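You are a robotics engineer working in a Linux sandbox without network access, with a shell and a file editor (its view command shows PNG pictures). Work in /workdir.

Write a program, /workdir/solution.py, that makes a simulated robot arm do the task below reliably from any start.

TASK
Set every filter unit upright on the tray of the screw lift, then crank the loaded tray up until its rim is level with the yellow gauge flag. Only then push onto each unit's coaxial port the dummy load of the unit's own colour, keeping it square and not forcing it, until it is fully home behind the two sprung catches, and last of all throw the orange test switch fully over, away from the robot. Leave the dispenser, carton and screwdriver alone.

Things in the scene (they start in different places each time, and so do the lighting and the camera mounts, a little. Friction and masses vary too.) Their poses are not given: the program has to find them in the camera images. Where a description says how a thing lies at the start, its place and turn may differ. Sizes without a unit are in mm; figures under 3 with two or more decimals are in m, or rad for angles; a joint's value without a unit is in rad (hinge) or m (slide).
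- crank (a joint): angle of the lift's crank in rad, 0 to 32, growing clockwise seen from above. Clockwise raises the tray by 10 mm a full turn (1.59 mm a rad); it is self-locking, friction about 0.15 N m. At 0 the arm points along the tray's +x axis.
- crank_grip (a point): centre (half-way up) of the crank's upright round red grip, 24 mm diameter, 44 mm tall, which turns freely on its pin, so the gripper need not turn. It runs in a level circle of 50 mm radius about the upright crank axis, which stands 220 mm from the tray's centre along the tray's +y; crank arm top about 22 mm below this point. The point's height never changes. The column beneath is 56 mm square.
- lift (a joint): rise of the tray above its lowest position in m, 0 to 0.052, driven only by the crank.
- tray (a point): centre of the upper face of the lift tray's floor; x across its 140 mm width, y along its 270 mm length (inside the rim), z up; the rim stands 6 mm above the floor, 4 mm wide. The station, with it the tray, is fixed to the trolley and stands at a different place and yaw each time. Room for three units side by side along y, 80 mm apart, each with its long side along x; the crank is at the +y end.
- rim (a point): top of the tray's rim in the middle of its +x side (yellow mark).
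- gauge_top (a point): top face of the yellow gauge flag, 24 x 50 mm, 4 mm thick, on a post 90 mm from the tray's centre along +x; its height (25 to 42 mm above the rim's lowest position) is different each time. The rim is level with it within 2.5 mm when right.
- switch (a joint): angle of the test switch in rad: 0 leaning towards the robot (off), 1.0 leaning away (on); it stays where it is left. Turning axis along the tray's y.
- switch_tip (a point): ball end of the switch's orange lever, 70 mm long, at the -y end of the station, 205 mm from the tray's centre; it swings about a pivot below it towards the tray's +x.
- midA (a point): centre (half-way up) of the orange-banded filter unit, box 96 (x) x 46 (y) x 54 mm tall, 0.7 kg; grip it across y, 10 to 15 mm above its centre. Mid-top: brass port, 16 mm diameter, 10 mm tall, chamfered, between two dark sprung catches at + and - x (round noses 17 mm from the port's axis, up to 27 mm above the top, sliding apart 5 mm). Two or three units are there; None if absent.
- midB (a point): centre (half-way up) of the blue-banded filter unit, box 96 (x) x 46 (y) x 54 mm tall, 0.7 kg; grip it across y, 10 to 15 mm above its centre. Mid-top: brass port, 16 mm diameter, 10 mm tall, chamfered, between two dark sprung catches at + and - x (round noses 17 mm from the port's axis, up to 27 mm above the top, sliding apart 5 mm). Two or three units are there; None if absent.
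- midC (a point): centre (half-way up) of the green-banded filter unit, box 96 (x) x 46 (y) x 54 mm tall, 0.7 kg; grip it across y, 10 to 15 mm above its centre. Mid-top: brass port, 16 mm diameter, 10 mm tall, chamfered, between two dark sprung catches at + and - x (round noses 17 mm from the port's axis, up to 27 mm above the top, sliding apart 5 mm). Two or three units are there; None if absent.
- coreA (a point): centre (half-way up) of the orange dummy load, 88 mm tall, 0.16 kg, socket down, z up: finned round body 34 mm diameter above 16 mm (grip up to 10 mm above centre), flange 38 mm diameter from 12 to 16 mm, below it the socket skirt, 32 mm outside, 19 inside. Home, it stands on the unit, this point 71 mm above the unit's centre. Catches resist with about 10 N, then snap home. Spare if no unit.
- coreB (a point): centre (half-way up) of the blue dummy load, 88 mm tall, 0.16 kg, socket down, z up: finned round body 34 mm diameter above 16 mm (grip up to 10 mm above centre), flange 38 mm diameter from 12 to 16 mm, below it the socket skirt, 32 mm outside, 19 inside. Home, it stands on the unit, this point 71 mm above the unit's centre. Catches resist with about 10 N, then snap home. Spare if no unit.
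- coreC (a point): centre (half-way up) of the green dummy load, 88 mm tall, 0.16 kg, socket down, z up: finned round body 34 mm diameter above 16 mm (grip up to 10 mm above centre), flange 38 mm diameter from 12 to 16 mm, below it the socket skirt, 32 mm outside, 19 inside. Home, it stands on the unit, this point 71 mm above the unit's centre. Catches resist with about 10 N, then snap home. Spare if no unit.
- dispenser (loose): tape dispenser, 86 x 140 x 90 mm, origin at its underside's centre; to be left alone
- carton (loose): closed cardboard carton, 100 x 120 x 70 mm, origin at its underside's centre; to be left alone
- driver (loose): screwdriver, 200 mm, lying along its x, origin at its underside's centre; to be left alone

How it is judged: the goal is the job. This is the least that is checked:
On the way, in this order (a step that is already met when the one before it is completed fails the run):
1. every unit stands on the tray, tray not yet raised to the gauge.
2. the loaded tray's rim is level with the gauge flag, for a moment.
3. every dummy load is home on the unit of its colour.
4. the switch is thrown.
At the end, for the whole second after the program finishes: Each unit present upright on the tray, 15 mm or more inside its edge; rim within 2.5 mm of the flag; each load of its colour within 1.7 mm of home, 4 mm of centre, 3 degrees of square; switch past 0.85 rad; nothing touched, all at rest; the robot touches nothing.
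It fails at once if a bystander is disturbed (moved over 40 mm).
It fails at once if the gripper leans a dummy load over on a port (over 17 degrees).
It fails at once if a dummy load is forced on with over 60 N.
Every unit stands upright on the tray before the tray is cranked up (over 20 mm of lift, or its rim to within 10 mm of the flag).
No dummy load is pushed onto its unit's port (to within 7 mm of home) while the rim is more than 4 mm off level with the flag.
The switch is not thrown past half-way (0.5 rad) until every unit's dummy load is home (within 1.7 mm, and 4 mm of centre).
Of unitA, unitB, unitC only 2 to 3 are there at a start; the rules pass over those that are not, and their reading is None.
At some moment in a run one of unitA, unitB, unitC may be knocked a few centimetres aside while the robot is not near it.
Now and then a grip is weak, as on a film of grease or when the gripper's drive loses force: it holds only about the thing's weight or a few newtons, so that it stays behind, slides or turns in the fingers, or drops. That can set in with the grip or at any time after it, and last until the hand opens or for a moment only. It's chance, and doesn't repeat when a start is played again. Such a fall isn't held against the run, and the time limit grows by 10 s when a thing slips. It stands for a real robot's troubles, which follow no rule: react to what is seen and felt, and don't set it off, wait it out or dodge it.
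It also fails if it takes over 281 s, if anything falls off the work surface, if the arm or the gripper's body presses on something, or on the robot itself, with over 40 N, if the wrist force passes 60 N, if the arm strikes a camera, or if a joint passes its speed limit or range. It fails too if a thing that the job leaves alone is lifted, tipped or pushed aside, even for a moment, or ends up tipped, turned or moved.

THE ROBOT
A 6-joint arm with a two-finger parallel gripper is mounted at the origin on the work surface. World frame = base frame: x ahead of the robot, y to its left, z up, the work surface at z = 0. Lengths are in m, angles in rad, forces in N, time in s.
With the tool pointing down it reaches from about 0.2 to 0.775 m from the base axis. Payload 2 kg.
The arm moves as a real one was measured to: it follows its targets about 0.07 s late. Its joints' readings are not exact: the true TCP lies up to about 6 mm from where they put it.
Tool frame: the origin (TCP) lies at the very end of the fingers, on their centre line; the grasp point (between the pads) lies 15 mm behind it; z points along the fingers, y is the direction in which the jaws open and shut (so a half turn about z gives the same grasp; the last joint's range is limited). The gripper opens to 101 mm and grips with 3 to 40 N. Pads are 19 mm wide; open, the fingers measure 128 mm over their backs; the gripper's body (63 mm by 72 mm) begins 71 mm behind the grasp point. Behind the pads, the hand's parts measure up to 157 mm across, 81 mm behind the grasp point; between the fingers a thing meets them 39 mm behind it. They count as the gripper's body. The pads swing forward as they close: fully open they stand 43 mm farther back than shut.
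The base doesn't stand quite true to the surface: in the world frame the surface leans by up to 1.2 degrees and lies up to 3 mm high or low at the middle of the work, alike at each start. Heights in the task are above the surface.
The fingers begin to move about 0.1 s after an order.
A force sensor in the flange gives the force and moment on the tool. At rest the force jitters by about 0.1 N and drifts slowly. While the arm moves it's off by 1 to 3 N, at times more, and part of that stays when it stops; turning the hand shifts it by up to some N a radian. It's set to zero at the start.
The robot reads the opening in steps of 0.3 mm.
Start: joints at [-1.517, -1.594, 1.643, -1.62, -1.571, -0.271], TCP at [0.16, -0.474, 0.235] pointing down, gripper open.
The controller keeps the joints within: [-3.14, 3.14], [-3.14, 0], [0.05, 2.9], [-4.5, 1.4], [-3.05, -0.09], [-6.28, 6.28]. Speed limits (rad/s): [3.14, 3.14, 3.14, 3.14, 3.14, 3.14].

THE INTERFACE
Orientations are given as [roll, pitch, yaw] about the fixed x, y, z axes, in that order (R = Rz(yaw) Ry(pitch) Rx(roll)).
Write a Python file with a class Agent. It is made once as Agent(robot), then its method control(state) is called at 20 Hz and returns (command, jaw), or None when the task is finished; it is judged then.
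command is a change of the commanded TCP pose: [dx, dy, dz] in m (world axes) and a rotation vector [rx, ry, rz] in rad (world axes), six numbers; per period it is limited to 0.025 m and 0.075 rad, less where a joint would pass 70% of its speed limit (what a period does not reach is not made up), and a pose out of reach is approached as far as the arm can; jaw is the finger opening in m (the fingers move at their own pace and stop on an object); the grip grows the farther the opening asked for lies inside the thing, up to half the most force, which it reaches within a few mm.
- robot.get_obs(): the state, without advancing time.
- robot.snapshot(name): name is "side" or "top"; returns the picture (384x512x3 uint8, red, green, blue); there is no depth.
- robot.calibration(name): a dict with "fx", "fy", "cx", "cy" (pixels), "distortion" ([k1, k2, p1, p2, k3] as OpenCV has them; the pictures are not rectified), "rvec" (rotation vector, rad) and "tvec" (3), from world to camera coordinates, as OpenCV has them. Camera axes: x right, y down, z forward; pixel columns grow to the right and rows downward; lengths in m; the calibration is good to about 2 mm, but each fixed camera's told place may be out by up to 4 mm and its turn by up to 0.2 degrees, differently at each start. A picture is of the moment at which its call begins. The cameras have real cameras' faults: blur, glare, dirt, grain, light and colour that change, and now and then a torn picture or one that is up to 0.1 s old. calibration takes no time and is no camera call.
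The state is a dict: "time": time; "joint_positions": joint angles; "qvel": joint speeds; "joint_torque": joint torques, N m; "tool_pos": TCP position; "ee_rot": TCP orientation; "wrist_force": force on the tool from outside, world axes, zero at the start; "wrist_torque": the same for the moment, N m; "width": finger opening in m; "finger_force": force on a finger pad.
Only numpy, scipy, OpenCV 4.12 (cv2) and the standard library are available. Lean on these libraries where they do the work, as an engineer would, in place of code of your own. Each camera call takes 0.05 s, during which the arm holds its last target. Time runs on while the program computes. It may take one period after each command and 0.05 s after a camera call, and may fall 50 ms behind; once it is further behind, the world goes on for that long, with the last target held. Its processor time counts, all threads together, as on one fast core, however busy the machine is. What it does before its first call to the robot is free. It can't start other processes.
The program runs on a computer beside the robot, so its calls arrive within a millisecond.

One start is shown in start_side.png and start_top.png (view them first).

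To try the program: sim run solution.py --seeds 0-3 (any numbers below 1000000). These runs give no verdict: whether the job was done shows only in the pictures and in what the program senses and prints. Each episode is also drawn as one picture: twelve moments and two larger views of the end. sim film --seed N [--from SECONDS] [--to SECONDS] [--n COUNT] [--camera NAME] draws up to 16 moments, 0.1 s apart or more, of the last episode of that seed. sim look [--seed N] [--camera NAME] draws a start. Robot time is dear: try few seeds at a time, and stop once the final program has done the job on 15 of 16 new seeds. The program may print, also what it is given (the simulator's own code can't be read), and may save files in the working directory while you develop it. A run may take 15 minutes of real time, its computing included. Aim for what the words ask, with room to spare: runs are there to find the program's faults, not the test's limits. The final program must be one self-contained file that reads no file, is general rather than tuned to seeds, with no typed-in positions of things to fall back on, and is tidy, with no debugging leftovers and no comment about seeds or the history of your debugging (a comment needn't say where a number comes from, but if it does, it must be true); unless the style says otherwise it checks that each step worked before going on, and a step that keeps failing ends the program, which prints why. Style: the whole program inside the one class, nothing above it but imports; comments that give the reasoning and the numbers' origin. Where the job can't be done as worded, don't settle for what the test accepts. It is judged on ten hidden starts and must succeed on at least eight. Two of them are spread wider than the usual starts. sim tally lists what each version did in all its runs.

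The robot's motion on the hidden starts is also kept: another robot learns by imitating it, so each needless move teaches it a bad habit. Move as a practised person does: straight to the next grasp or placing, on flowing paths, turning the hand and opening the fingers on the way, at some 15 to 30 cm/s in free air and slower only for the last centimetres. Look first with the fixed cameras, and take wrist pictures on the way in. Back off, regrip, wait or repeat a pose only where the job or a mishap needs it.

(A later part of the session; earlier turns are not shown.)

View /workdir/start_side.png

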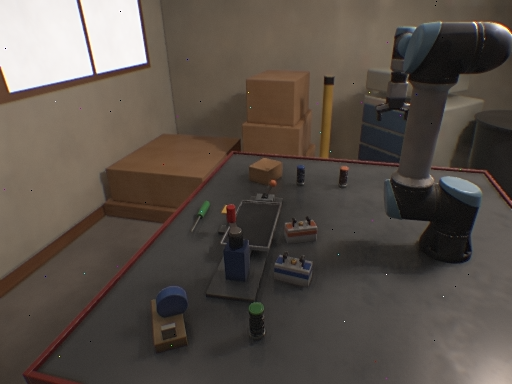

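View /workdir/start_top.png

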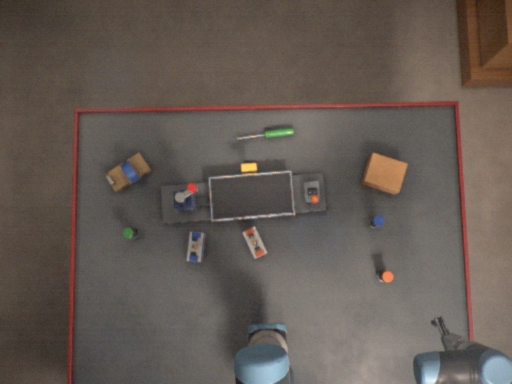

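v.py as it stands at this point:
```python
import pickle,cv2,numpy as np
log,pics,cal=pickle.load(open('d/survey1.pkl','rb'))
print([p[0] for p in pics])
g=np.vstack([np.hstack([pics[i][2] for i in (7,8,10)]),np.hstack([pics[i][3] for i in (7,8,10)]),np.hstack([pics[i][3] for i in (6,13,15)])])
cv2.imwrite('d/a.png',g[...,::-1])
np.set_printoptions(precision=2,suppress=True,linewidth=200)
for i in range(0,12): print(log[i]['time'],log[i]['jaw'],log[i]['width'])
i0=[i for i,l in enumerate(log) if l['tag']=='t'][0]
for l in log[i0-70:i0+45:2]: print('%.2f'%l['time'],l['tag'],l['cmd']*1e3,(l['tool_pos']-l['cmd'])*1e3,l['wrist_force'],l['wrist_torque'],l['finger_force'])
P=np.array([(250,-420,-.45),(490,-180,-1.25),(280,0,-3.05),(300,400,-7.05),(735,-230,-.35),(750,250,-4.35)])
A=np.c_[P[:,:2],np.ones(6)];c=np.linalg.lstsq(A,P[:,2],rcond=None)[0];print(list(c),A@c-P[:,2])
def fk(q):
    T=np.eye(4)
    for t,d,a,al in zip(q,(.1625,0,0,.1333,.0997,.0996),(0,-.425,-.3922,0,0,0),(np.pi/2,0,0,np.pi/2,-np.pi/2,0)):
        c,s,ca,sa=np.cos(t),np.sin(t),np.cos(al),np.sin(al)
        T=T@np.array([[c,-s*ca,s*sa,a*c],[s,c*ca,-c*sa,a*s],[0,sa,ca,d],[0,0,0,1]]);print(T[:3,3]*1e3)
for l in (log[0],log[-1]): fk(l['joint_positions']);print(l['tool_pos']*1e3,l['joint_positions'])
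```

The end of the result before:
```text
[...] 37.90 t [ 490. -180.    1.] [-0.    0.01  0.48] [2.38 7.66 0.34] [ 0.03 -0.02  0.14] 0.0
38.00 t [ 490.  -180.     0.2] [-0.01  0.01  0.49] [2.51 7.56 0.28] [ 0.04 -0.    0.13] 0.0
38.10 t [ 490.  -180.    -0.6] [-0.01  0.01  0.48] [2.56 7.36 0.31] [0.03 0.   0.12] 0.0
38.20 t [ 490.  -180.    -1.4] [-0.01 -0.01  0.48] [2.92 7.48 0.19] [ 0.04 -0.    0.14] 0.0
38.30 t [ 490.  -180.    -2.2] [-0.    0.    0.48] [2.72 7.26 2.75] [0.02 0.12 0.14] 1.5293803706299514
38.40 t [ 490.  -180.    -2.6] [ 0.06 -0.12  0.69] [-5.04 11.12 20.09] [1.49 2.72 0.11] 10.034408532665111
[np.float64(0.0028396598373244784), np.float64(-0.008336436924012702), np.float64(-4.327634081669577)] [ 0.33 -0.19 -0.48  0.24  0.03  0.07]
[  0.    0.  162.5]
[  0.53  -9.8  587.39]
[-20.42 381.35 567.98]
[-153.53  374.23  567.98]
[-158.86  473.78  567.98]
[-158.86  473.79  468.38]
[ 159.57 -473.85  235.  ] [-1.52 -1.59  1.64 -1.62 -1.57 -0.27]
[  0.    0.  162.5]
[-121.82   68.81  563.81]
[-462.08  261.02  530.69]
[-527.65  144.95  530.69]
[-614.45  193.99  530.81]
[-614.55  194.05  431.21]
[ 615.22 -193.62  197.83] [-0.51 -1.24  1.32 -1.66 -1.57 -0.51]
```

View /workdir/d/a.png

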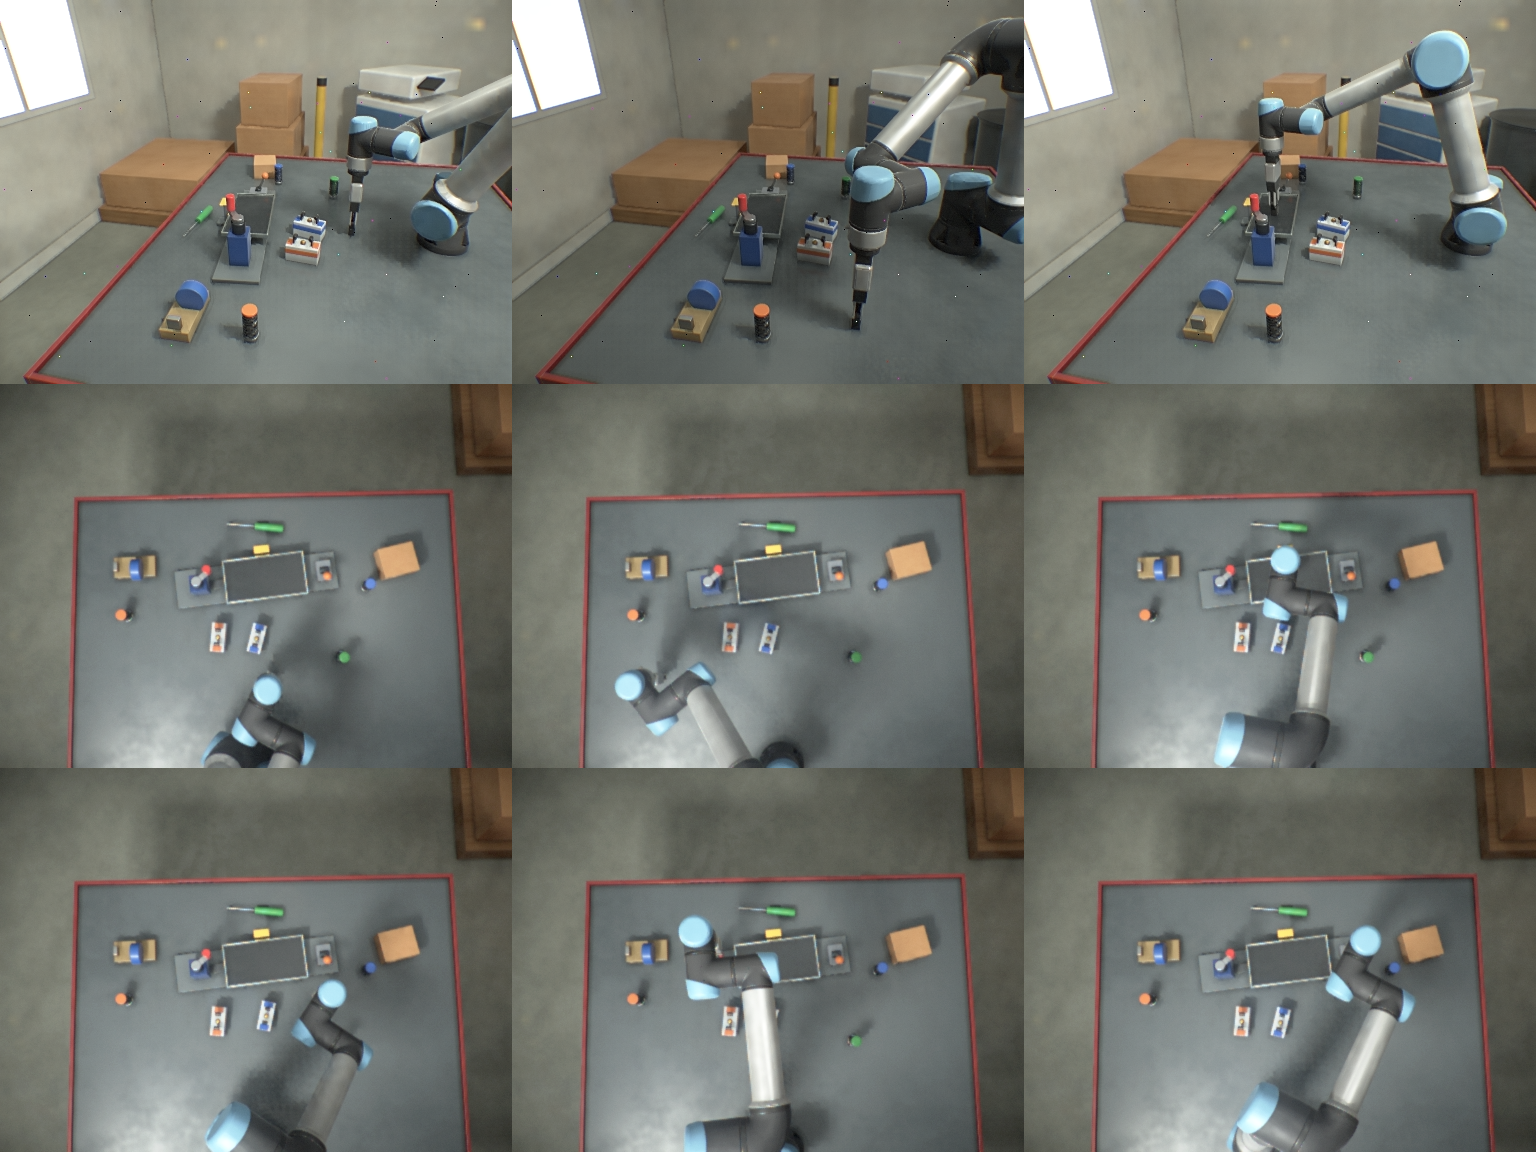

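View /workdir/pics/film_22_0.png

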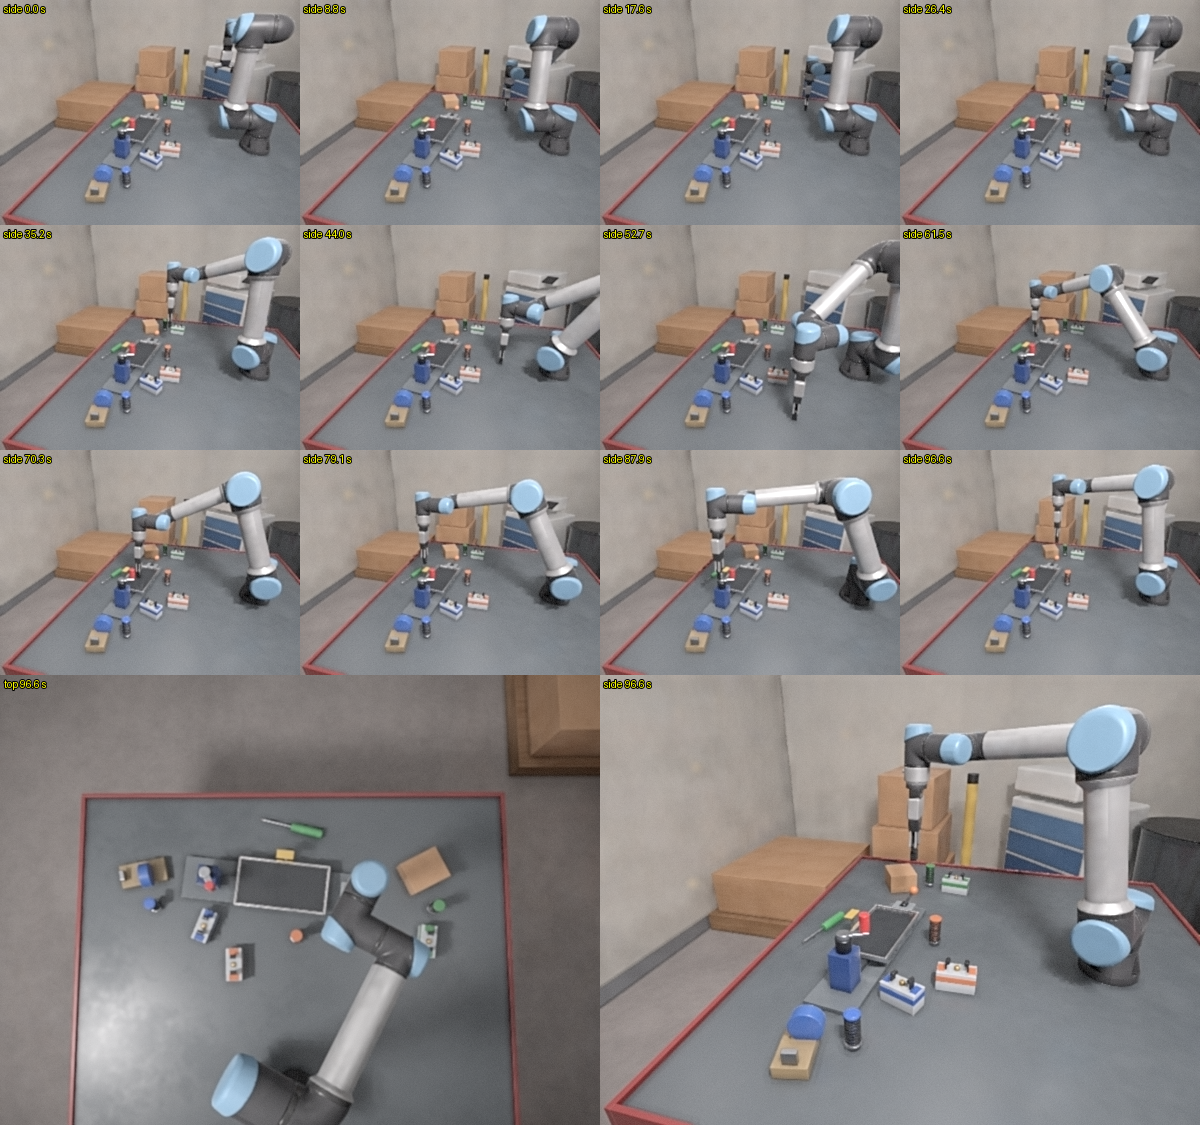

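```bash
cd /workdir; cat > v.py <<'E'
import pickle,cv2,numpy as np
from scipy.spatial.transform import Rotation as Ro
ims=[]
def H(c,z):
    K=np.array([[c['fx'],0,c['cx']],[0,c['fy'],c['cy']],[0,0,1]]);R=cv2.Rodrigues(c['rvec'])[0]
    return K@np.c_[R[:,0],R[:,1],R[:,2]*z+c['tvec']]
for k,x,y,a in ((0,.4366,.1758,0),(0,.4616,-.4034,0),(1,.4215,.1711,0),(1,.4366,.010,0)):
    o=pickle.load(open(f'd/p{k}.pkl','rb'));im=np.mean(o['top'],0).astype(np.uint8)
    A=np.array([[0,-.0003,x+.06],[-.0003,0,y+.06],[0,0,1]])
    w=cv2.warpPerspective(im,H(o['top_cal'],.054)@A,(400,400),flags=cv2.INTER_CUBIC|cv2.WARP_INVERSE_MAP)
    for i in range(0,400,33):w[i,:10]=255;w[:10,i]=255
    ims.append(w)
cv2.imwrite('d/a.png',np.hstack(ims)[...,::-1])
# per-start camera error from the table's red border
res=[]
for k in range(20):
    o=pickle.load(open(f'd/p{k}.pkl','rb'));im=np.mean(o['top'],0).astype(np.float32)
    A=np.array([[0,-.001,1.1],[-.001,0,.8],[0,0,1]])
    w=cv2.warpPerspective(im,H(o['top_cal'],.015)@A,(1600,1100),flags=cv2.INTER_CUBIC|cv2.WARP_INVERSE_MAP)
    r=w[...,0]-w[...,1]
    def pk(p):
        p=np.maximum(p-np.median(p),0);p=np.maximum(p-p.max()*.4,0);return (p*np.arange(len(p))).sum()/p.sum()
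    res.append([1100-pk(r[:250,300:700].mean(1)),1100-pk(r[:250,900:1300].mean(1)),800-pk(r[400:800,:250].mean(0)),800-1350-pk(r[400:800,1350:].mean(0))])
res=np.array(res);np.set_printoptions(precision=1,suppress=True);print(res.mean(0));print(res-res.mean(0),res.std(0))
E
python3 v.py
```

View /workdir/d/a.png

```text
[ 923.8  925.1  662.2 -663.8]
[[ 4.8  3.5  2.2  1.2]
 [-4.  -4.3  8.2  9.4]
 [ 1.5  1.9 -3.8 -5. ]
 [ 7.4  7.6  0.7 -0.9]
 [-0.4 -1.7 -0.2  0.9]
 [-3.6 -5.4 -3.2 -1.1]
 [-2.4 -0.1 -5.  -5.7]
 [-1.   1.  -3.6 -2.8]
 [ 1.1 -0.  -2.4 -3.5]
 [ 5.9  5.4  0.8  0.7]
 [-6.5 -5.1 -2.2 -3. ]
 [ 0.9 -1.3  0.1  0.6]
 [ 2.1  0.7  1.5  3.4]
 [ 4.4  4.7  1.5 -1.1]
 [-1.9 -1.3  2.4  1.5]
 [-2.6 -0.9  1.7 -0. ]
 [-1.2 -1.6 -6.5 -6.8]
 [-5.6 -5.3  4.8  5.3]
 [-0.  -0.4  0.9  3. ]
 [ 0.9  2.7  2.2  4. ]] [3.6 3.5 3.4 3.8]
```

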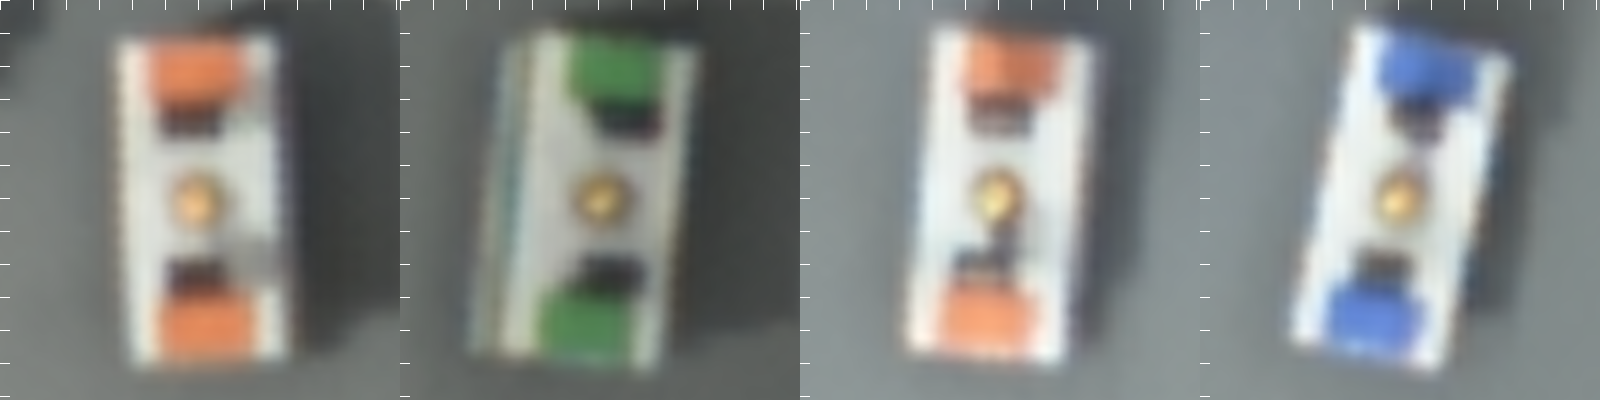

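```bash
cd /workdir; cat > vis.py <<'E'
import numpy as np, cv2
from scipy.spatial.transform import Rotation
from scipy.special import expit
from scipy.optimize import least_squares
class V:
    def setup(self,c):
        self.lean=Rotation.from_rotvec([-0.00834,-0.00284,0]); self.origin=np.array([0,0,-0.0043])
        K=np.array([[c['fx'],0,c['cx']],[0,c['fy'],c['cy']],[0,0,1]]);R=cv2.Rodrigues(np.array(c['rvec'],float))[0]
        self.P=K@np.c_[R@self.lean.as_matrix(),R@self.origin+c['tvec']]
        self.eye=-np.linalg.solve(self.P[:,:3],self.P[:,3])
    def plane(self,z):
        return np.c_[self.P[:,:2],self.P[:,2]*z+self.P[:,3]]
    def rectify(self,im,c,z,half,step):
        n=np.ceil(np.broadcast_to(half,2)/step).astype(int)
        xs,ys=(c[i]+step*np.arange(-n[i],n[i]+1) for i in (0,1))
        A=np.array([[0,step,xs[0]],[step,0,ys[0]],[0,0,1]])
        w=cv2.warpPerspective(im,self.plane(z)@A,(len(ys),len(xs)),flags=cv2.INTER_LINEAR|cv2.WARP_INVERSE_MAP,borderMode=cv2.BORDER_REPLICATE)
        return w,np.stack(np.meshgrid(xs,ys,indexing='ij'),-1)
E
cat > v.py <<'E'
import pickle,cv2,numpy as np
from vis import *
np.set_printoptions(precision=1,suppress=True)
rows=[]
for k in (0,1):
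  log,pics,cal=pickle.load(open(f'd/survey{k}.pkl','rb'));v=V();v.setup(cal['top']);ims=[];D=[]
  for n,st,sd,tp in pics[4:]:
    c=v.lean.inv().apply(st['tool_pos']+[0,0,.385]-v.origin)
    w,g=v.rectify(tp.astype(np.float32),c,c[2],.06,.0008);ims.append(w)
    b=(w[...,2]-w[...,0]);m=(b>(np.median(b[55:95,55:95])+np.median(b[:10]))/2).astype(np.uint8)
    n_,l=cv2.connectedComponents(m);m=l==l[75,75]
    d=g[m].mean(0)-c[:2];print(n,c*1e3,d*1e3,round(np.sqrt(m.sum()/np.pi)*.8,1),(c[:2]-v.eye[:2])/(v.eye[2]-c[2])*100)
  rows.append(np.hstack(ims))
cv2.imwrite('d/a.png',np.vstack(rows)[...,::-1])
E
python3 v.py
```

View /workdir/d/a.png

```text
w0.024 [ 251.1 -423.3  382.1] [4.9 8.8] 37.7 [-12.6 -32. ]
w0.000 [ 251.1 -423.4  384.1] [4.9 8.9] 37.8 [-12.7 -32.1]
t [ 491.2 -183.3  384.5] [1.  6.8] 37.2 [  6.2 -13.3]
t [281.2  -3.4 384.7] [3.2 5.7] 37.4 [-10.3   0.9]
t [301.2 396.9 384.1] [ 4.2 -1.8] 39.5 [-8.7 32.3]
table [ 736.1 -233.3  384.4] [-0.7  6.8] 37.8 [ 25.4 -17.2]
floor [633.3  32.3 433.5] [-0.9  3.8] 36.5 [18.   3.8]
rim [709.3  86.3 439.4] [-0.6  3.4] 36.3 [24.4  8.3]
flag [721.4  23.  470.7] [-2.   4.5] 37.3 [26.   3.2]
grip [611.7 229.1 587.1] [-1.2  1.5] 36.7 [18.6 22.7]
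hub [660.6 252.5 543.2] [-1.3  1.3] 37.2 [22.3 23.9]
sw [ 574.5 -165.3  492.5] [-0.5  6.7] 37.3 [ 13.9 -12.9]
w0.024 [ 251.1 -423.3  382.1] [-1.4 14.7] 37.4 [-11.3 -32.2]
w0.000 [ 251.1 -423.3  384.1] [-1.4 14.8] 37.5 [-11.3 -32.3]
t [ 491.2 -183.3  384.5] [-5.5 12.1] 38.5 [  7.2 -13.8]
t [281.2  -3.3 384.7] [-3.9  9.8] 38.1 [-9.   0.1]
t [301.2 396.9 384.1] [-4.2  3.7] 39.6 [-7.4 31. ]
table [751.1 246.8 384.4] [-9.1  7.1] 38.6 [27.3 19.4]
floor [623.3   6.3 431. ] [-8.8  9.3] 38.5 [18.1  0.9]
rim [689.3  66.3 436.9] [-8.6  8.3] 38.7 [23.5  5.7]
flag [712.4  17.  474.5] [-9.1  9.1] 38.6 [26.1  1.8]
grip [630.8 186.1 587.1] [-9.2  5.9] 38.5 [21.4 17.4]
hub [591.6 233.5 543.2] [-8.3  3.9] 38.0 [17.1 20.9]
sw [ 616.5 -197.7  494.9] [-7.5 12.4] 38.7 [ 18.5 -16.3]
[ WARN:0@0.466] global loadsave.cpp:1063 imwrite_ Unsupported depth image for selected encoder is fallbacked to CV_8U.
```

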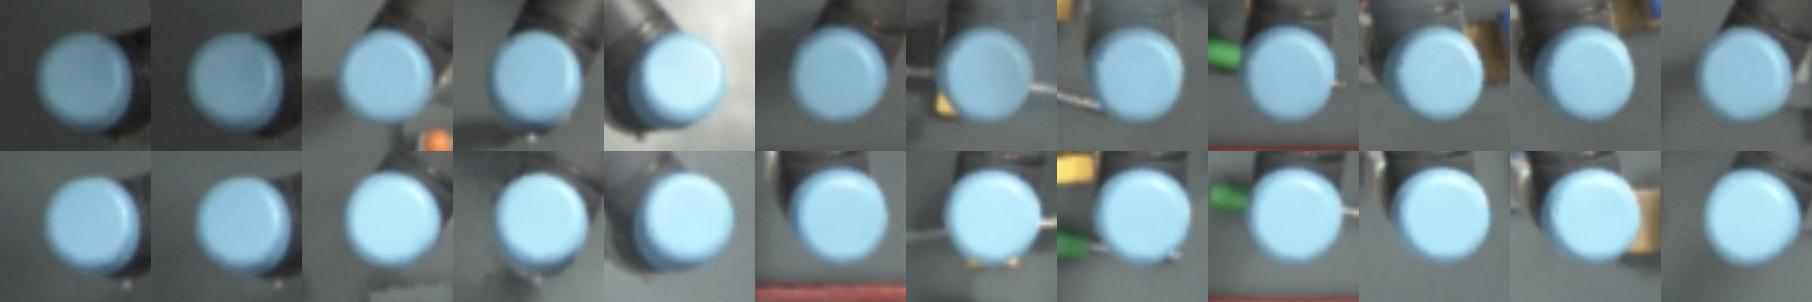

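```bash
cd /workdir; cat > vis.py <<'E'
import numpy as np, cv2
from scipy.spatial.transform import Rotation
from scipy.special import expit
from scipy.ndimage import map_coordinates
class V:
    HUES={"orange":38,"blue":-105,"green":150,"yellow":72,"red":22}
    def setup(self,c):
        self.lean=Rotation.from_rotvec([-0.00834,-0.00284,0]); self.origin=np.array([0,0,-0.0043])
        K=np.array([[c['fx'],0,c['cx']],[0,c['fy'],c['cy']],[0,0,1]]);R=cv2.Rodrigues(np.array(c['rvec'],float))[0]
        self.P=K@np.c_[R@self.lean.as_matrix(),R@self.origin+c['tvec']]
        self.eye=-np.linalg.solve(self.P[:,:3],self.P[:,3])
    @staticmethod
    def turn(a):
        return np.array([[np.cos(a),-np.sin(a)],[np.sin(a),np.cos(a)]])
    def channels(self,rgb):
        rgb=rgb.astype(np.float32)
        bench=rgb[110:330:4,100:440:4].reshape(-1,3)
        grey=np.median(bench/(bench.mean(1,keepdims=True)+1),0)
        mix=np.array([[1/3,1/3,1/3],[1,-1,0],[.5,.5,-1]])/grey/np.median(bench)
        return cv2.transform(rgb,mix)
    def tint(self,im,colour):
        h=np.radians(self.HUES[colour])
        along=im[...,1]*np.cos(h)+im[...,2]*np.sin(h)
        across=im[...,2]*np.cos(h)-im[...,1]*np.sin(h)
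        return np.maximum(along-np.abs(across),0).astype(np.float32)
    def rectify(self,im,c,z,half,step):
        n=np.ceil(np.broadcast_to(half,2)/step).astype(int)
        xs,ys=(c[i]+step*np.arange(-n[i],n[i]+1) for i in (0,1))
        A=np.array([[0,step,xs[0]],[step,0,ys[0]],[0,0,1]])
        H=np.c_[self.P[:,:2],self.P[:,2]*z+self.P[:,3]]@A
        w=cv2.warpPerspective(im,H,(len(ys),len(xs)),flags=cv2.INTER_LINEAR|cv2.WARP_INVERSE_MAP,borderMode=cv2.BORDER_REPLICATE)
        return w,np.stack(np.meshgrid(xs,ys,indexing='ij'),-1)
    @staticmethod
    def shape(p,size):
        x,y=np.abs(p[...,0]),np.abs(p[...,1])
        soft=0.0016
        if len(size)==1: return expit((size[0]-np.hypot(x,y))/soft)
        x0,x1,y1=size
        return (expit((x1-x)/soft)-(expit((x0-x)/soft) if x0 else 0))*expit((y1-y)/soft)
    # layers: (height, size), nearest first
    UNIT=[(.078,(.017,.028,.008)),(.062,(.008,)),(.054,(.029,.047,.014)),(.054,(0,.048,.023)),(.044,(0,.048,.023)),(.030,(0,.048,.023)),(.0,(0,.048,.023))]
    LOAD=[(.088,(.017,)),(.050,(.017,)),(.014,(.019,))]
    TRAY=[(.053,(0,.070,.135)),(.053,(0,.074,.139))]
    GRIP=[(.202,(.012,)),(.165,(.012,))]
    BALL=[(.098,(.012,))]
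    CAP=[(0,(.035,)),(-.03,(.037,))]
    def fit(self,im,layers,pose,base=0.,weights=(1,1,1)):
        pose=np.array(pose,float)
        z0=base+layers[0][0]
        reach=max(np.hypot(*s[-2:]) if len(s)>1 else s[0] for _,s in layers)+.02
        view,xy=self.rectify(im,pose,z0,reach,.003)
        def local(xy,pose,z):
            return (self.eye[:2]+(xy-self.eye[:2])*(self.eye[2]-base-z)/(self.eye[2]-z0)-pose[:2])@self.turn(pose[2])
        near=np.any([self.shape(local(xy,pose,z),s)>2e-3 for z,s in layers],0)
        xy,seen=xy[near],view[near]*np.array(weights)
        def cover(pose):
            free,cols=1,[]
            for z,s in layers:
                m=self.shape(local(xy,pose,z),s); cols.append(free*m); free=free*(1-m)
            return np.column_stack(cols+[free,free[:,None]*(xy-xy.mean(0))/reach])
        steps=np.diag([2e-4,2e-4,4e-3])[:3 if len(layers[-1][1])>1 else 2]
        w=np.ones((len(xy),1))
        for _ in range(8):
            A=cover(pose); Aw=A*w
            inv=np.linalg.solve(Aw.T@A+.05*np.eye(A.shape[1]),Aw.T)
            col=inv@seen; res=seen-A@col
            J=[(cover(pose+s)-A)@col for s in steps]
            J=np.array([((j-A@(inv@j))*np.sqrt(w)).ravel() for j in J]).T
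            d=np.clip(np.linalg.lstsq(J,(res*np.sqrt(w)).ravel(),rcond=None)[0],-15,15)
            pose+=d@steps
            e=(res**2).sum(1,keepdims=True); w=1/(1+e/(6*np.median(e)+1e-9))
            if np.abs(d).max()<.4: break
        self.dbg=(near,A@col,seen)
        return pose,1-(res**2).sum()/((seen-seen.mean(0))**2).sum(),col
    def find_disc(self,im,colour,z,radius,centre,half,allowed=None):
        view,xy=self.rectify(im,centre,z,half,.003)
        g=np.hypot(*np.mgrid[-12:13,-12:13])*.003
        core,ring=(g<radius),(g>radius+.005)&(g<radius+.013)
        score=cv2.filter2D(self.tint(view,colour),-1,core/core.sum()-2*ring/ring.sum())
        if allowed: score=score*allowed(xy)
        i=np.unravel_index(score.argmax(),score.shape)
        return xy[i],score[i]
    def find_unit(self,im,colour,centre,half,base=0.):
        view,xy=self.rectify(im,centre,base+.054,np.add(half,.056),.004)
        tint,light=self.tint(view,colour),np.ascontiguousarray(view[...,0])
        g=np.moveaxis(np.mgrid[-14:15,-14:15],0,-1)*.004
        best=(-1,None)
        for yaw in np.radians(np.arange(-90,90,15)):
            catch,port,patch,body=(self.shape(g@self.turn(yaw),s).astype(np.float32) for _,s in self.UNIT[:4])
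            ends=[cv2.filter2D(tint,-1,k/k.sum()) for k in (patch*(sg*(g@self.turn(yaw))[...,0]>0) for sg in (1,-1))]
            rest=np.maximum(self.shape(g@self.turn(yaw),(0,.058,.03))-self.shape(g@self.turn(yaw),(.024,.052,.019))-port,0)
            score=np.minimum(*ends)-2*cv2.filter2D(tint,-1,rest/rest.sum())
            i=np.unravel_index(score.argmax(),score.shape)
            if score[i]>best[0]: best=(score[i],np.r_[xy[i],yaw])
        return best
    def find_station(self,im):
        view,xy=self.rectify(im,(.5,0),.053,(.4,.6),.003)
        ridge=cv2.morphologyEx(cv2.GaussianBlur(view[...,0],(0,0),.8),cv2.MORPH_TOPHAT,np.ones((5,5)))
        u=np.linspace(-1,1,25)[:,None]
        rim=np.vstack([u*(0,.137)+(.072,0),u*(0,.137)-(.072,0),u*(.072,0)+(0,.137),u*(.072,0)-(0,.137)])
        best,tried=(-1,None),[]
        for _ in range(4):
            flag,sc=self.find_disc(im,'yellow',.085,.016,(.5,0),(.4,.6),lambda p:np.all([np.linalg.norm(p-t,axis=-1)>.012 for t in tried],0))
            tried.append(flag)
            for yaw in np.radians(np.arange(-90,90,1.5)):
                pts=flag+(rim-(.09,0))@self.turn(yaw).T
                s=np.sqrt(map_coordinates(ridge,((pts-xy[0,0])/.003).T,order=1)).mean()
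                if s>best[0]: best=(s,np.r_[flag-self.turn(yaw)@(.09,0),yaw])
        return best
E
cat > v.py <<'E'
import pickle,cv2,numpy as np,time
from vis import *
cv2.setNumThreads(1)
np.set_printoptions(precision=1,suppress=True,linewidth=220)
hue=lambda c:'%.0f/%.2f'%(np.degrees(np.arctan2(c[2],c[1])),np.hypot(c[1],c[2]))
for k in range(20):
    o=pickle.load(open(f'd/p{k}.pkl','rb'));v=V();v.setup(o['top_cal']);t=time.time()
    im=v.channels(np.median(o['top'][:3],0))
    s,p=v.find_station(im);tray,q,col=v.fit(im,v.TRAY,p);R=v.turn(tray[2]);ax=tray[:2]+R@(0,.22)
    g,sg=v.find_disc(im,'red',.202,.012,ax,.07);g,qg,cg=v.fit(im,v.GRIP,[*g,0],weights=(.2,1,1));g=R.T@(g[:2]-ax)
    b,sb=v.find_disc(im,'orange',.098,.012,tray[:2]+R@(0,-.205),.06);b,qb,cb=v.fit(im,v.BALL,[*b,0],weights=(.2,1,1))
    print(k,'tray %.2f %.2f'%(s,q),tray*[1e3,1e3,57.3],(tray-p)*[1e3,1e3,57.3],'grip r %.1f a %.2f'%(np.hypot(*g)*1e3,np.arctan2(-g[1],g[0])),'%.2f %.2f'%(sg,qg),hue(cg[0]),'ball',R.T@(b[:2]-tray[:2])*1e3,hue(cb[0]),'%.2f'%(time.time()-t))
    U=[]
    for c in ('orange','blue','green'):
        t=time.time();s,p=v.find_unit(im,c,(.45,0),(.3,.56));t1=time.time();u,q,col=v.fit(im,v.UNIT,p)
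        print('    U',c,'%.2f q %.2f'%(s,q),u*[1e3,1e3,57.3],(u-p)*[1e3,1e3,57.3],hue(col[2]),'%.3f %.3f'%(t1-t,time.time()-t1))
        if s>.1:U.append(u)
    for c in ('orange','blue','green'):
        ok=lambda p:np.all([np.linalg.norm(p-u[:2],axis=-1)>.05 for u in U]+[v.shape((p-tray[:2])@R,(0,.075,.3))<.5],0)
        p,s=v.find_disc(im,c,.088,.017,(.45,0),(.35,.6),ok);u,q,col=v.fit(im,v.LOAD,[*p,0],weights=(.3,1,1))
        p2,s2=v.find_disc(im,c,.088,.017,(.45,0),(.35,.6),lambda x:ok(x)&(np.linalg.norm(x-p,axis=-1)>.03))
        print('    L',c,'%.2f (next %.2f) q %.2f'%(s,s2,q),u[:2]*1e3,(u[:2]-p)*1e3,hue(col[0]))
    c=v.lean.inv().apply(o['st']['tool_pos']+[0,0,.385]-v.origin)
    u,q,col=v.fit(im,v.CAP,[*c[:2],0],c[2],(.1,1,1));print('    CAP',(u[:2]-c[:2])*1e3,'%.2f'%q,hue(col[0]))
E
OMP_NUM_THREADS=1 python3 v.py
```

```text
0 tray 0.40 0.74 [634.3  37.2  -6.7] [ 2.2 -3.5 -3.7] grip r 50.5 a 2.58 1.07 0.97 26/1.40 ball [ -35.4 -205. ] 46/1.37 0.11
    U orange 0.69 q 0.89 [436.7 175.8   2.6] [-1.3 -0.2  2.6] 42/1.25 0.098 0.008
    U blue 0.46 q 0.58 [615.1 446.1  10.7] [ 1.1  2.1 -4.3] -108/1.04 0.098 0.016
    U green 0.25 q 0.87 [ 461.8 -403.6   -6.4] [-0.2  0.4 -6.4] 151/0.46 0.098 0.010
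    L orange 1.02 (next 0.24) q 0.98 [479.5  -6.6] [-0.5 -0.6] 43/1.37
    L blue 0.37 (next 0.33) q 0.54 [677.2 449.4] [ 2.2 -0.6] -110/0.79
    L green 0.45 (next 0.16) q 0.95 [ 566.5 -431.2] [-0.5  0.8] 153/0.56
    CAP [1.6 4.9] 0.72 -131/0.37
1 tray 0.38 0.79 [623.1  11.1   6.4] [ 2.  -4.8 -2.6] grip r 51.1 a 0.97 0.99 0.97 28/1.46 ball [ -30.  -204.7] 46/1.22 0.11
    U orange 0.48 q 0.87 [423.3 171.7  -5.3] [ 1.3 -0.3 -5.3] 41/1.02 0.100 0.011
    U blue 0.43 q 0.90 [437.8  10.1 -12.4] [-0.2 -1.9  2.6] -108/0.75 0.102 0.008
    U green 0.00 q 0.19 [ 143.1 -579.9  -60.7] [-10.9   0.1  14.3] 179/0.01 0.097 0.016
    L orange 0.84 (next 0.09) q 0.97 [502.8 487. ] [-1.2  1. ] 45/1.21
    L blue 0.55 (next 0.41) q 0.97 [ 589.6 -340. ] [ 1.6 -1. ] -107/0.69
    L green 0.29 (next 0.20) q 0.95 [ 349.1 -243.1] [ 1.1 -0.1] 154/0.37
    CAP [-3.4 10.4] 0.86 -131/0.41
2 tray 0.39 0.65 [608.6 -39.1   0.9] [0.4 1.2 3.9] grip r 48.0 a 1.30 1.14 0.97 28/1.60 ball [ -27.9 -204.2] 46/1.39 0.10
    U orange 0.51 q 0.84 [496.4 383.1   8.1] [-1.6  3.1  8.1] 41/1.18 0.101 0.013
    U blue 0.39 q 0.85 [417.6 187.   26.8] [ 3.6 -1.  -3.2] -105/0.74 0.100 0.012
    U green 0.31 q 0.83 [ 454.4 -153.1    4.5] [0.4 2.9 4.5] 153/0.55 0.101 0.010
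    L orange 0.93 (next 0.24) q 0.98 [ 449.7 -373.6] [-0.3 -1.6] 43/1.28
    L blue 0.64 (next 0.41) q 0.96 [ 555.2 -450.2] [ 0.2 -0.2] -109/0.83
    L green 0.54 (next 0.31) q 0.96 [446.4 300.4] [-0.6  0.4] 155/0.69
    CAP [ 1.8 -0.3] 0.75 -131/0.37
3 tray 0.51 0.56 [608.4  60.8  -5.9] [2.3 1.7 3.1] grip r 47.2 a 1.32 1.15 0.96 27/1.51 ball [ -28.4 -202.8] 45/1.48 0.11
    U orange 0.52 q 0.90 [ 464.7 -384.3   10.3] [ 2.7 -0.3 -4.7] 43/1.19 0.103 0.011
    U blue 0.46 q 0.89 [ 424.1 -265.2    1.2] [2.1 2.8 1.2] -107/0.83 0.103 0.011
    U green 0.24 q 0.24 [809.5 -18.7   1.4] [ 3.5 -2.7  1.4] 165/0.10 0.103 0.016
    L orange 1.18 (next 0.20) q 0.98 [378.1 212.8] [ 0.1 -0.2] 43/1.57
    L blue 0.74 (next 0.47) q 0.96 [ 405.9 -168. ] [ 0.9 -0. ] -109/0.97
    L green 0.53 (next 0.32) q 0.94 [321.7 336.3] [0.7 0.3] 153/0.69
    CAP [6.4 3.5] 0.69 -130/0.41
4 tray 0.35 0.71 [607.6  50.9  -3.7] [1.9 3.2 3.8] grip r 48.5 a 1.36 0.97 0.98 27/1.37 ball [ -26.2 -203.9] 43/1.26 0.10
    U orange 0.46 q 0.91 [370.5 325.   -0.3] [ 0.5  1.  -0.3] 41/0.97 0.097 0.005
    U blue 0.36 q 0.87 [ 351.6 -326.6  -12.9] [1.6 1.4 2.1] -107/0.61 0.097 0.010
    U green 0.28 q 0.89 [424.3 -16.3  21. ] [-1.7  3.7  6. ] 155/0.54 0.097 0.013
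    L orange 0.91 (next 0.19) q 0.98 [ 488.7 -209.6] [-0.3  0.4] 44/1.21
    L blue 0.37 (next 0.34) q 0.87 [463.9 490.6] [1.9 1.6] -110/0.46
    L green 0.46 (next 0.28) q 0.97 [ 542.8 -426.4] [-0.2 -0.4] 155/0.58
    CAP [-2.1  5.5] 0.83 -131/0.35
5 tray 0.50 0.68 [622.9 -55.9  -5.7] [-0.2 -3.6 -2.7] grip r 51.2 a 1.28 1.15 0.98 27/1.58 ball [ -30.5 -206. ] 42/1.41 0.09
    U orange 0.41 q 0.84 [497.1 494.2  24.5] [-0.9 -5.8  9.5] 41/1.16 0.096 0.013
    U blue 0.39 q 0.85 [419.8 151.9  25.1] [-2.2 -0.1 -4.9] -107/0.68 0.095 0.011
    U green 0.29 q 0.26 [810.1  35.6   3.7] [ 4.1 -0.4  3.7] 153/0.56 0.095 0.015
    L orange 1.07 (next 0.55) q 0.98 [405.2 239.9] [ 0.2 -0.1] 44/1.45
    L blue 0.72 (next 0.33) q 0.98 [501.2 -12.8] [ 0.2 -0.8] -107/0.88
    L green 0.42 (next 0.27) q 0.97 [ 533.6 -446.8] [-0.4  0.2] 153/0.54
    CAP [-5.8  6.3] 0.88 -129/0.55
6 tray 0.47 0.66 [560.4  58.9  -1.8] [0.1 3.8 2.7] grip r 48.7 a -0.02 1.09 0.96 28/1.65 ball [ -27.5 -205.3] 46/1.20 0.10
    U orange 0.10 q 0.46 [660.5 334.9  45.4] [-1.5 -1.1  0.4] 33/1.45 0.095 0.015
    U blue 0.32 q 0.84 [ 374.2 -332.4  -22. ] [ 0.2  3.6 -7. ] -105/0.65 0.095 0.010
    U green 0.26 q 0.79 [ 370.4 -214.2    1.4] [ 0.4 -2.2  1.4] 151/0.46 0.097 0.008
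    L orange 1.02 (next 0.16) q 0.98 [380.4 196.5] [-0.6  1.5] 45/1.39
    L blue 0.66 (next 0.41) q 0.96 [ 509.  -433.1] [-1.  -1.1] -108/0.84
    L green 0.53 (next 0.28) q 0.91 [340.4 293.5] [ 1.4 -0.5] 157/0.74
    CAP [0.6 4.6] 0.78 -128/0.50
7 tray 0.47 0.78 [608.9 -57.4  -3.2] [ 0.9 -3.4 -3.2] grip r 51.6 a 0.73 1.24 0.98 27/1.73 ball [ -30.2 -204.4] 46/1.38 0.10
    U orange 0.49 q 0.86 [ 432.9 -208.8   16.9] [-1.1 -0.8  1.9] 41/1.12 0.095 0.008
    U blue 0.35 q 0.78 [ 488.5 -465.1  -19.9] [-1.5 -1.1 -4.9] -107/0.69 0.095 0.012
    U green 0.34 q 0.40 [813.   35.8   6.3] [ 7.  -0.2  6.3] 150/0.26 0.094 0.015
    L orange 1.00 (next 0.25) q 0.97 [531.  390.7] [-0.   0.7] 43/1.41
    L blue 0.66 (next 0.49) q 0.97 [ 324.9 -306.1] [ 0.9 -0.1] -109/0.86
    L green 0.51 (next 0.29) q 0.96 [454.5 331. ] [-1.5  1. ] 154/0.68
    CAP [ 1.2 -1. ] 0.78 -130/0.35
8 tray 0.44 0.76 [620.9  64.3   3.6] [0.9 4.3 3.6] grip r 49.3 a 0.54 1.26 0.98 27/1.80 ball [ -32.2 -206.1] 45/1.49 0.09
    U orange 0.62 q 0.89 [450.2 115.1   4.9] [ 0.2 -0.9  4.9] 42/1.24 0.096 0.010
    U blue 0.48 q 0.90 [426.7 236.9 -20.1] [ 0.7 -3.1 -5.1] -107/0.87 0.096 0.010
    U green 0.28 q 0.88 [ 498.6 -233.2  -18.2] [ 0.6 -1.2 -3.2] 153/0.48 0.095 0.008
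    L orange 1.06 (next 0.16) q 0.99 [476.6   0.9] [-0.4  0.9] 43/1.46
    L blue 0.83 (next 0.40) q 0.94 [ 542.7 -399.2] [-0.3 -0.2] -108/1.05
    L green 0.49 (next 0.28) q 0.97 [492.4 408.1] [0.4 0.1] 154/0.63
    CAP [-0.8  2.1] 0.79 -127/0.58
9 tray 0.15 0.15 [ 540.6 -107.2  -64.4] [-7.4 -0.   6.1] grip r 50.2 a 0.84 0.02 0.39 26/0.04 ball [ -57.8 -191.6] 35/0.02 0.10
    U orange 0.39 q 0.92 [ 470.7 -274.8   11.8] [ 0.7  1.2 -3.2] 46/0.75 0.096 0.009
    U blue 0.32 q 0.88 [416.7 141.9  16.3] [-1.3 -2.1  1.3] -110/0.59 0.098 0.012
    U green 0.26 q 0.91 [427.5 -53.8  23.6] [ 1.5  2.2 -6.4] 154/0.51 0.098 0.013
    L orange 0.46 (next 0.40) q 0.90 [642.9 256.3] [0.9 1.3] 27/0.68
    L blue 0.32 (next 0.31) q 0.91 [459.9 335. ] [0.9 2. ] -116/0.50
    L green 0.31 (next 0.11) q 0.91 [393.7 284.4] [ 0.7 -0.6] 149/0.40
    CAP [4.  4.8] 0.75 -131/0.34
10 tray 0.22 0.41 [616.3 101.1  -6.5] [ 1.8 -4.3 -0.5] grip r 56.5 a 1.94 0.39 0.93 26/0.54 ball [ -29.  -211.5] 56/0.34 0.10
    U orange 0.06 q 0.47 [630.2 498.1 -88.3] [ 4.2 -1.9  1.7] 64/0.46 0.099 0.016
    U blue 0.22 q 0.85 [ 320.9 -368.8  -16.6] [-1.1  3.2 -1.6] -106/0.37 0.098 0.012
    U green 0.07 q 0.65 [733.7 -60.2  74.2] [-0.3 -0.2 -0.8] 160/0.37 0.098 0.009
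    L orange 0.41 (next 0.04) q 0.98 [495.1 356.9] [ 0.1 -0.1] 45/0.55
    L blue 0.34 (next 0.18) q 0.97 [ 450.  -369.2] [ 0.  -0.2] -108/0.45
    L green 0.19 (next 0.14) q 0.96 [408.9 256.1] [0.9 1.1] 156/0.25
    CAP [ 0.8 -1.5] 0.34 -54/0.05
11 tray 0.34 0.27 [581.1 -60.2  -5. ] [-0.2  1.7 -0.5] grip r 39.4 a 1.77 1.04 0.96 27/1.37 ball [ -29.2 -193.3] 45/1.24 0.10
    U orange 0.44 q 0.92 [ 440.5 -416.5   14.5] [ 2.5 -0.5 -0.5] 41/0.83 0.096 0.011
    U blue 0.05 q 0.00 [816.8  81.1 -11.6] [ 10.8   9.1 -11.6] -62/0.01 0.098 0.016
    U green 0.22 q 0.84 [497.9 443.5 -10.2] [-0.1 -0.5  4.8] 154/0.46 0.100 0.011
    L orange 0.80 (next 0.18) q 0.98 [434.5 171.6] [-0.5  0.6] 46/1.11
    L blue 0.67 (next 0.37) q 0.98 [ 445.5 -190.4] [-1.5 -1.4] -108/0.87
    L green 0.47 (next 0.26) q 0.95 [373.1 294.7] [1.1 0.7] 152/0.61
    CAP [-3.   4.1] 0.74 -130/0.43
12 tray 0.47 0.57 [602.4 -75.3  -3.9] [ 0.4 -0.3 -3.9] grip r 53.4 a 0.36 0.98 0.98 27/1.31 ball [ -33.9 -207.6] 50/1.13 0.10
    U orange 0.06 q 0.39 [645.8 407.5 -75.7] [ 3.8 -0.5 -0.7] 62/0.54 0.098 0.016
    U blue 0.47 q 0.90 [441.9 134.9  25.5] [-0.1 -1.1 -4.5] -106/0.77 0.096 0.010
    U green 0.31 q 0.88 [ 428.8 -175.    24.9] [ 2.8  1.  -5.1] 154/0.55 0.095 0.010
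    L orange 0.84 (next 0.43) q 0.98 [483.5 411.6] [0.5 0.6] 44/1.19
    L blue 0.61 (next 0.32) q 0.96 [ 479.6 -528. ] [-0.4 -0. ] -104/0.73
    L green 0.48 (next 0.21) q 0.97 [324.4 289. ] [0.4 1. ] 153/0.60
    CAP [3.6 7.7] 0.79 -129/0.46
13 tray 0.51 0.60 [614.2  14.9  -3.5] [-0.2  2.5  2.5] grip r 47.5 a 0.20 1.10 0.97 27/1.47 ball [ -30.1 -203.9] 44/1.27 0.10
    U orange 0.52 q 0.90 [ 424.2 -124.7  -22. ] [-1.8 -0.7  8. ] 40/1.08 0.095 0.013
    U blue 0.14 q 0.46 [571.5 426.2  -1. ] [-10.5 -13.8  14. ] -114/0.15 0.095 0.016
    U green 0.19 q 0.82 [435.1 272.1  27.9] [ 1.1  0.1 -2.1] 161/0.40 0.095 0.010
    L orange 1.00 (next 0.22) q 0.99 [428.4  11.2] [-0.6 -0.8] 42/1.33
    L blue 0.35 (next 0.31) q 0.96 [530.1 446.9] [ 5.1 -0.1] -102/0.55
    L green 0.40 (next 0.24) q 0.94 [ 469.3 -472. ] [-1.7 -1. ] 152/0.53
    CAP [2.7 3.6] 0.73 -131/0.36
14 tray 0.50 0.72 [610.1   3.1  -6.4] [1.  4.1 2.6] grip r 50.1 a 1.67 1.02 0.97 27/1.39 ball [ -25.7 -206. ] 41/1.34 0.09
    U orange 0.58 q 0.85 [446.4 -31.7 -15.1] [ 0.4  0.3 -0.1] 41/1.07 0.095 0.006
    U blue 0.36 q 0.85 [ 335.9 -375.4   23.6] [ 1.9 -3.4 -6.4] -105/0.70 0.096 0.012
    U green 0.28 q 0.32 [810.9 -26.1  -4.9] [ 4.9  1.9 -4.9] 158/0.67 0.096 0.015
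    L orange 0.90 (next 0.22) q 0.98 [344.2 361.7] [-0.8  1.7] 43/1.24
    L blue 0.69 (next 0.36) q 0.96 [ 512.6 -358. ] [-0.4 -1. ] -106/0.84
    L green 0.48 (next 0.23) q 0.94 [433.  205.2] [ 1.  -1.8] 154/0.61
    CAP [2.9 4.8] 0.76 -130/0.44
15 tray 0.42 0.66 [621.  -14.2   4.9] [-2.1  5.6  1.9] grip r 50.2 a 1.94 1.14 0.97 27/1.48 ball [ -27.  -206.5] 42/1.17 0.09
    U orange 0.40 q 0.83 [ 508.9 -330.4    9.5] [-1.1 -2.4 -5.5] 39/1.04 0.098 0.012
    U blue 0.38 q 0.89 [432.5 194.   22.6] [-1.5 -2.  -7.4] -106/0.73 0.094 0.010
    U green 0.27 q 0.84 [440.2   0.1 -26.7] [2.2 0.1 3.3] 152/0.48 0.096 0.014
    L orange 1.01 (next 0.16) q 0.98 [ 390.  -310.4] [-0.  -1.4] 43/1.34
    L blue 0.62 (next 0.35) q 0.96 [511.9 437.9] [-1.1 -0.1] -108/0.81
    L green 0.52 (next 0.30) q 0.97 [ 418.5 -123.3] [ 1.5 -0.3] 155/0.69
    CAP [2.  5.3] 0.80 -131/0.41
16 tray 0.40 0.66 [619.5  37.4  -2.3] [-1.   4.   3.7] grip r 49.3 a 0.46 0.96 0.96 26/1.39 ball [ -29.4 -205.6] 43/1.22 0.10
    U orange 0.49 q 0.90 [356.  281.3 -19.3] [-2.  -2.7 -4.3] 42/1.04 0.097 0.011
    U blue 0.40 q 0.82 [ 542.8 -454.3  -11.5] [0.8 1.7 3.6] -102/0.71 0.097 0.010
    U green 0.30 q 0.28 [808.9  -9.1   1.2] [ 2.9 -1.1  1.2] 159/0.58 0.094 0.015
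    L orange 0.78 (next 0.34) q 0.97 [ 511.1 -350.1] [ 1.1 -2.1] 45/1.12
    L blue 0.71 (next 0.31) q 0.96 [451.7 122.4] [ 1.7 -0.6] -109/0.93
    L green 0.50 (next 0.24) q 0.96 [ 435.9 -116.6] [0.9 0.4] 156/0.66
    CAP [-1.1 -0.5] 0.86 -128/0.50
17 tray 0.45 0.76 [573.5 -79.8  -1.7] [ 1.5 -4.8 -1.7] grip r 50.8 a 0.26 1.15 0.98 27/1.56 ball [ -27.2 -205.5] 43/1.23 0.09
    U orange 0.30 q 0.86 [ 394.6 -266.     5.9] [ 0.6 -2.   5.9] 39/0.75 0.098 0.010
    U blue 0.04 q 0.36 [132.8 -16.  -19.4] [ 2.8  4.  10.6] -132/0.32 0.097 0.016
    U green 0.24 q 0.89 [ 465.9 -413.7   17.9] [-0.1 -1.7  2.9] 154/0.44 0.100 0.009
    L orange 0.96 (next 0.20) q 0.98 [ 422.  -102.8] [-1.  -0.8] 43/1.31
    L blue 0.69 (next 0.38) q 0.97 [431.2 309.7] [-0.8  0.7] -106/0.83
    L green 0.51 (next 0.28) q 0.97 [404.5 155.8] [-0.5 -0.2] 153/0.64
    CAP [-6.1  6.6] 0.86 -130/0.36
18 tray 0.31 0.69 [629.9 -15.4  -6.2] [2.4 4.2 4.3] grip r 51.4 a 2.74 0.54 0.91 28/0.75 ball [ -25.3 -204.7] 63/0.67 0.10
    U orange 0.28 q 0.88 [424.5 346.2  10.3] [-1.5 -1.8 -4.7] 48/0.69 0.097 0.012
    U blue 0.05 q 0.29 [141.8 -17.5   3.9] [-0.2  2.5  3.9] -130/0.32 0.098 0.014
    U green 0.23 q 0.86 [ 348.3 -403.9  -21.5] [-1.7  4.1 -6.5] 154/0.43 0.098 0.014
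    L orange 0.46 (next 0.15) q 0.97 [ 475.1 -198.7] [ 1.1 -0.7] 50/0.73
    L blue 0.40 (next 0.39) q 0.94 [379.8 229.3] [-1.2  1.3] -117/0.62
    L green 0.44 (next 0.25) q 0.96 [ 563.8 -439.9] [-0.2  1.1] 153/0.56
    CAP [-1.2  6.7] 0.77 -134/0.38
19 tray 0.44 0.70 [631.2 -19.6  -6.2] [0.7 3.  4.3] grip r 49.3 a 1.26 0.96 0.97 28/1.32 ball [ -27.9 -205.7] 42/1.39 0.10
    U orange 0.60 q 0.91 [508.1 220.3  -3.1] [-1.9  0.3 -3.1] 42/1.18 0.097 0.010
    U blue 0.45 q 0.89 [435.7 -38.9 -23.3] [1.7 1.1 6.7] -107/0.80 0.095 0.010
    U green 0.33 q 0.86 [431.6  59.2   2.3] [ 1.6 -0.8  2.3] 153/0.56 0.097 0.011
    L orange 0.85 (next 0.17) q 0.98 [ 548.1 -363.5] [-0.9 -0.5] 42/1.15
    L blue 0.67 (next 0.28) q 0.97 [566.4 352.6] [-0.6 -1.4] -109/0.88
    L green 0.44 (next 0.11) q 0.97 [ 420.1 -270.7] [ 0.1 -0.7] 152/0.54
    CAP [7.8 7.1] 0.79 -128/0.51
```

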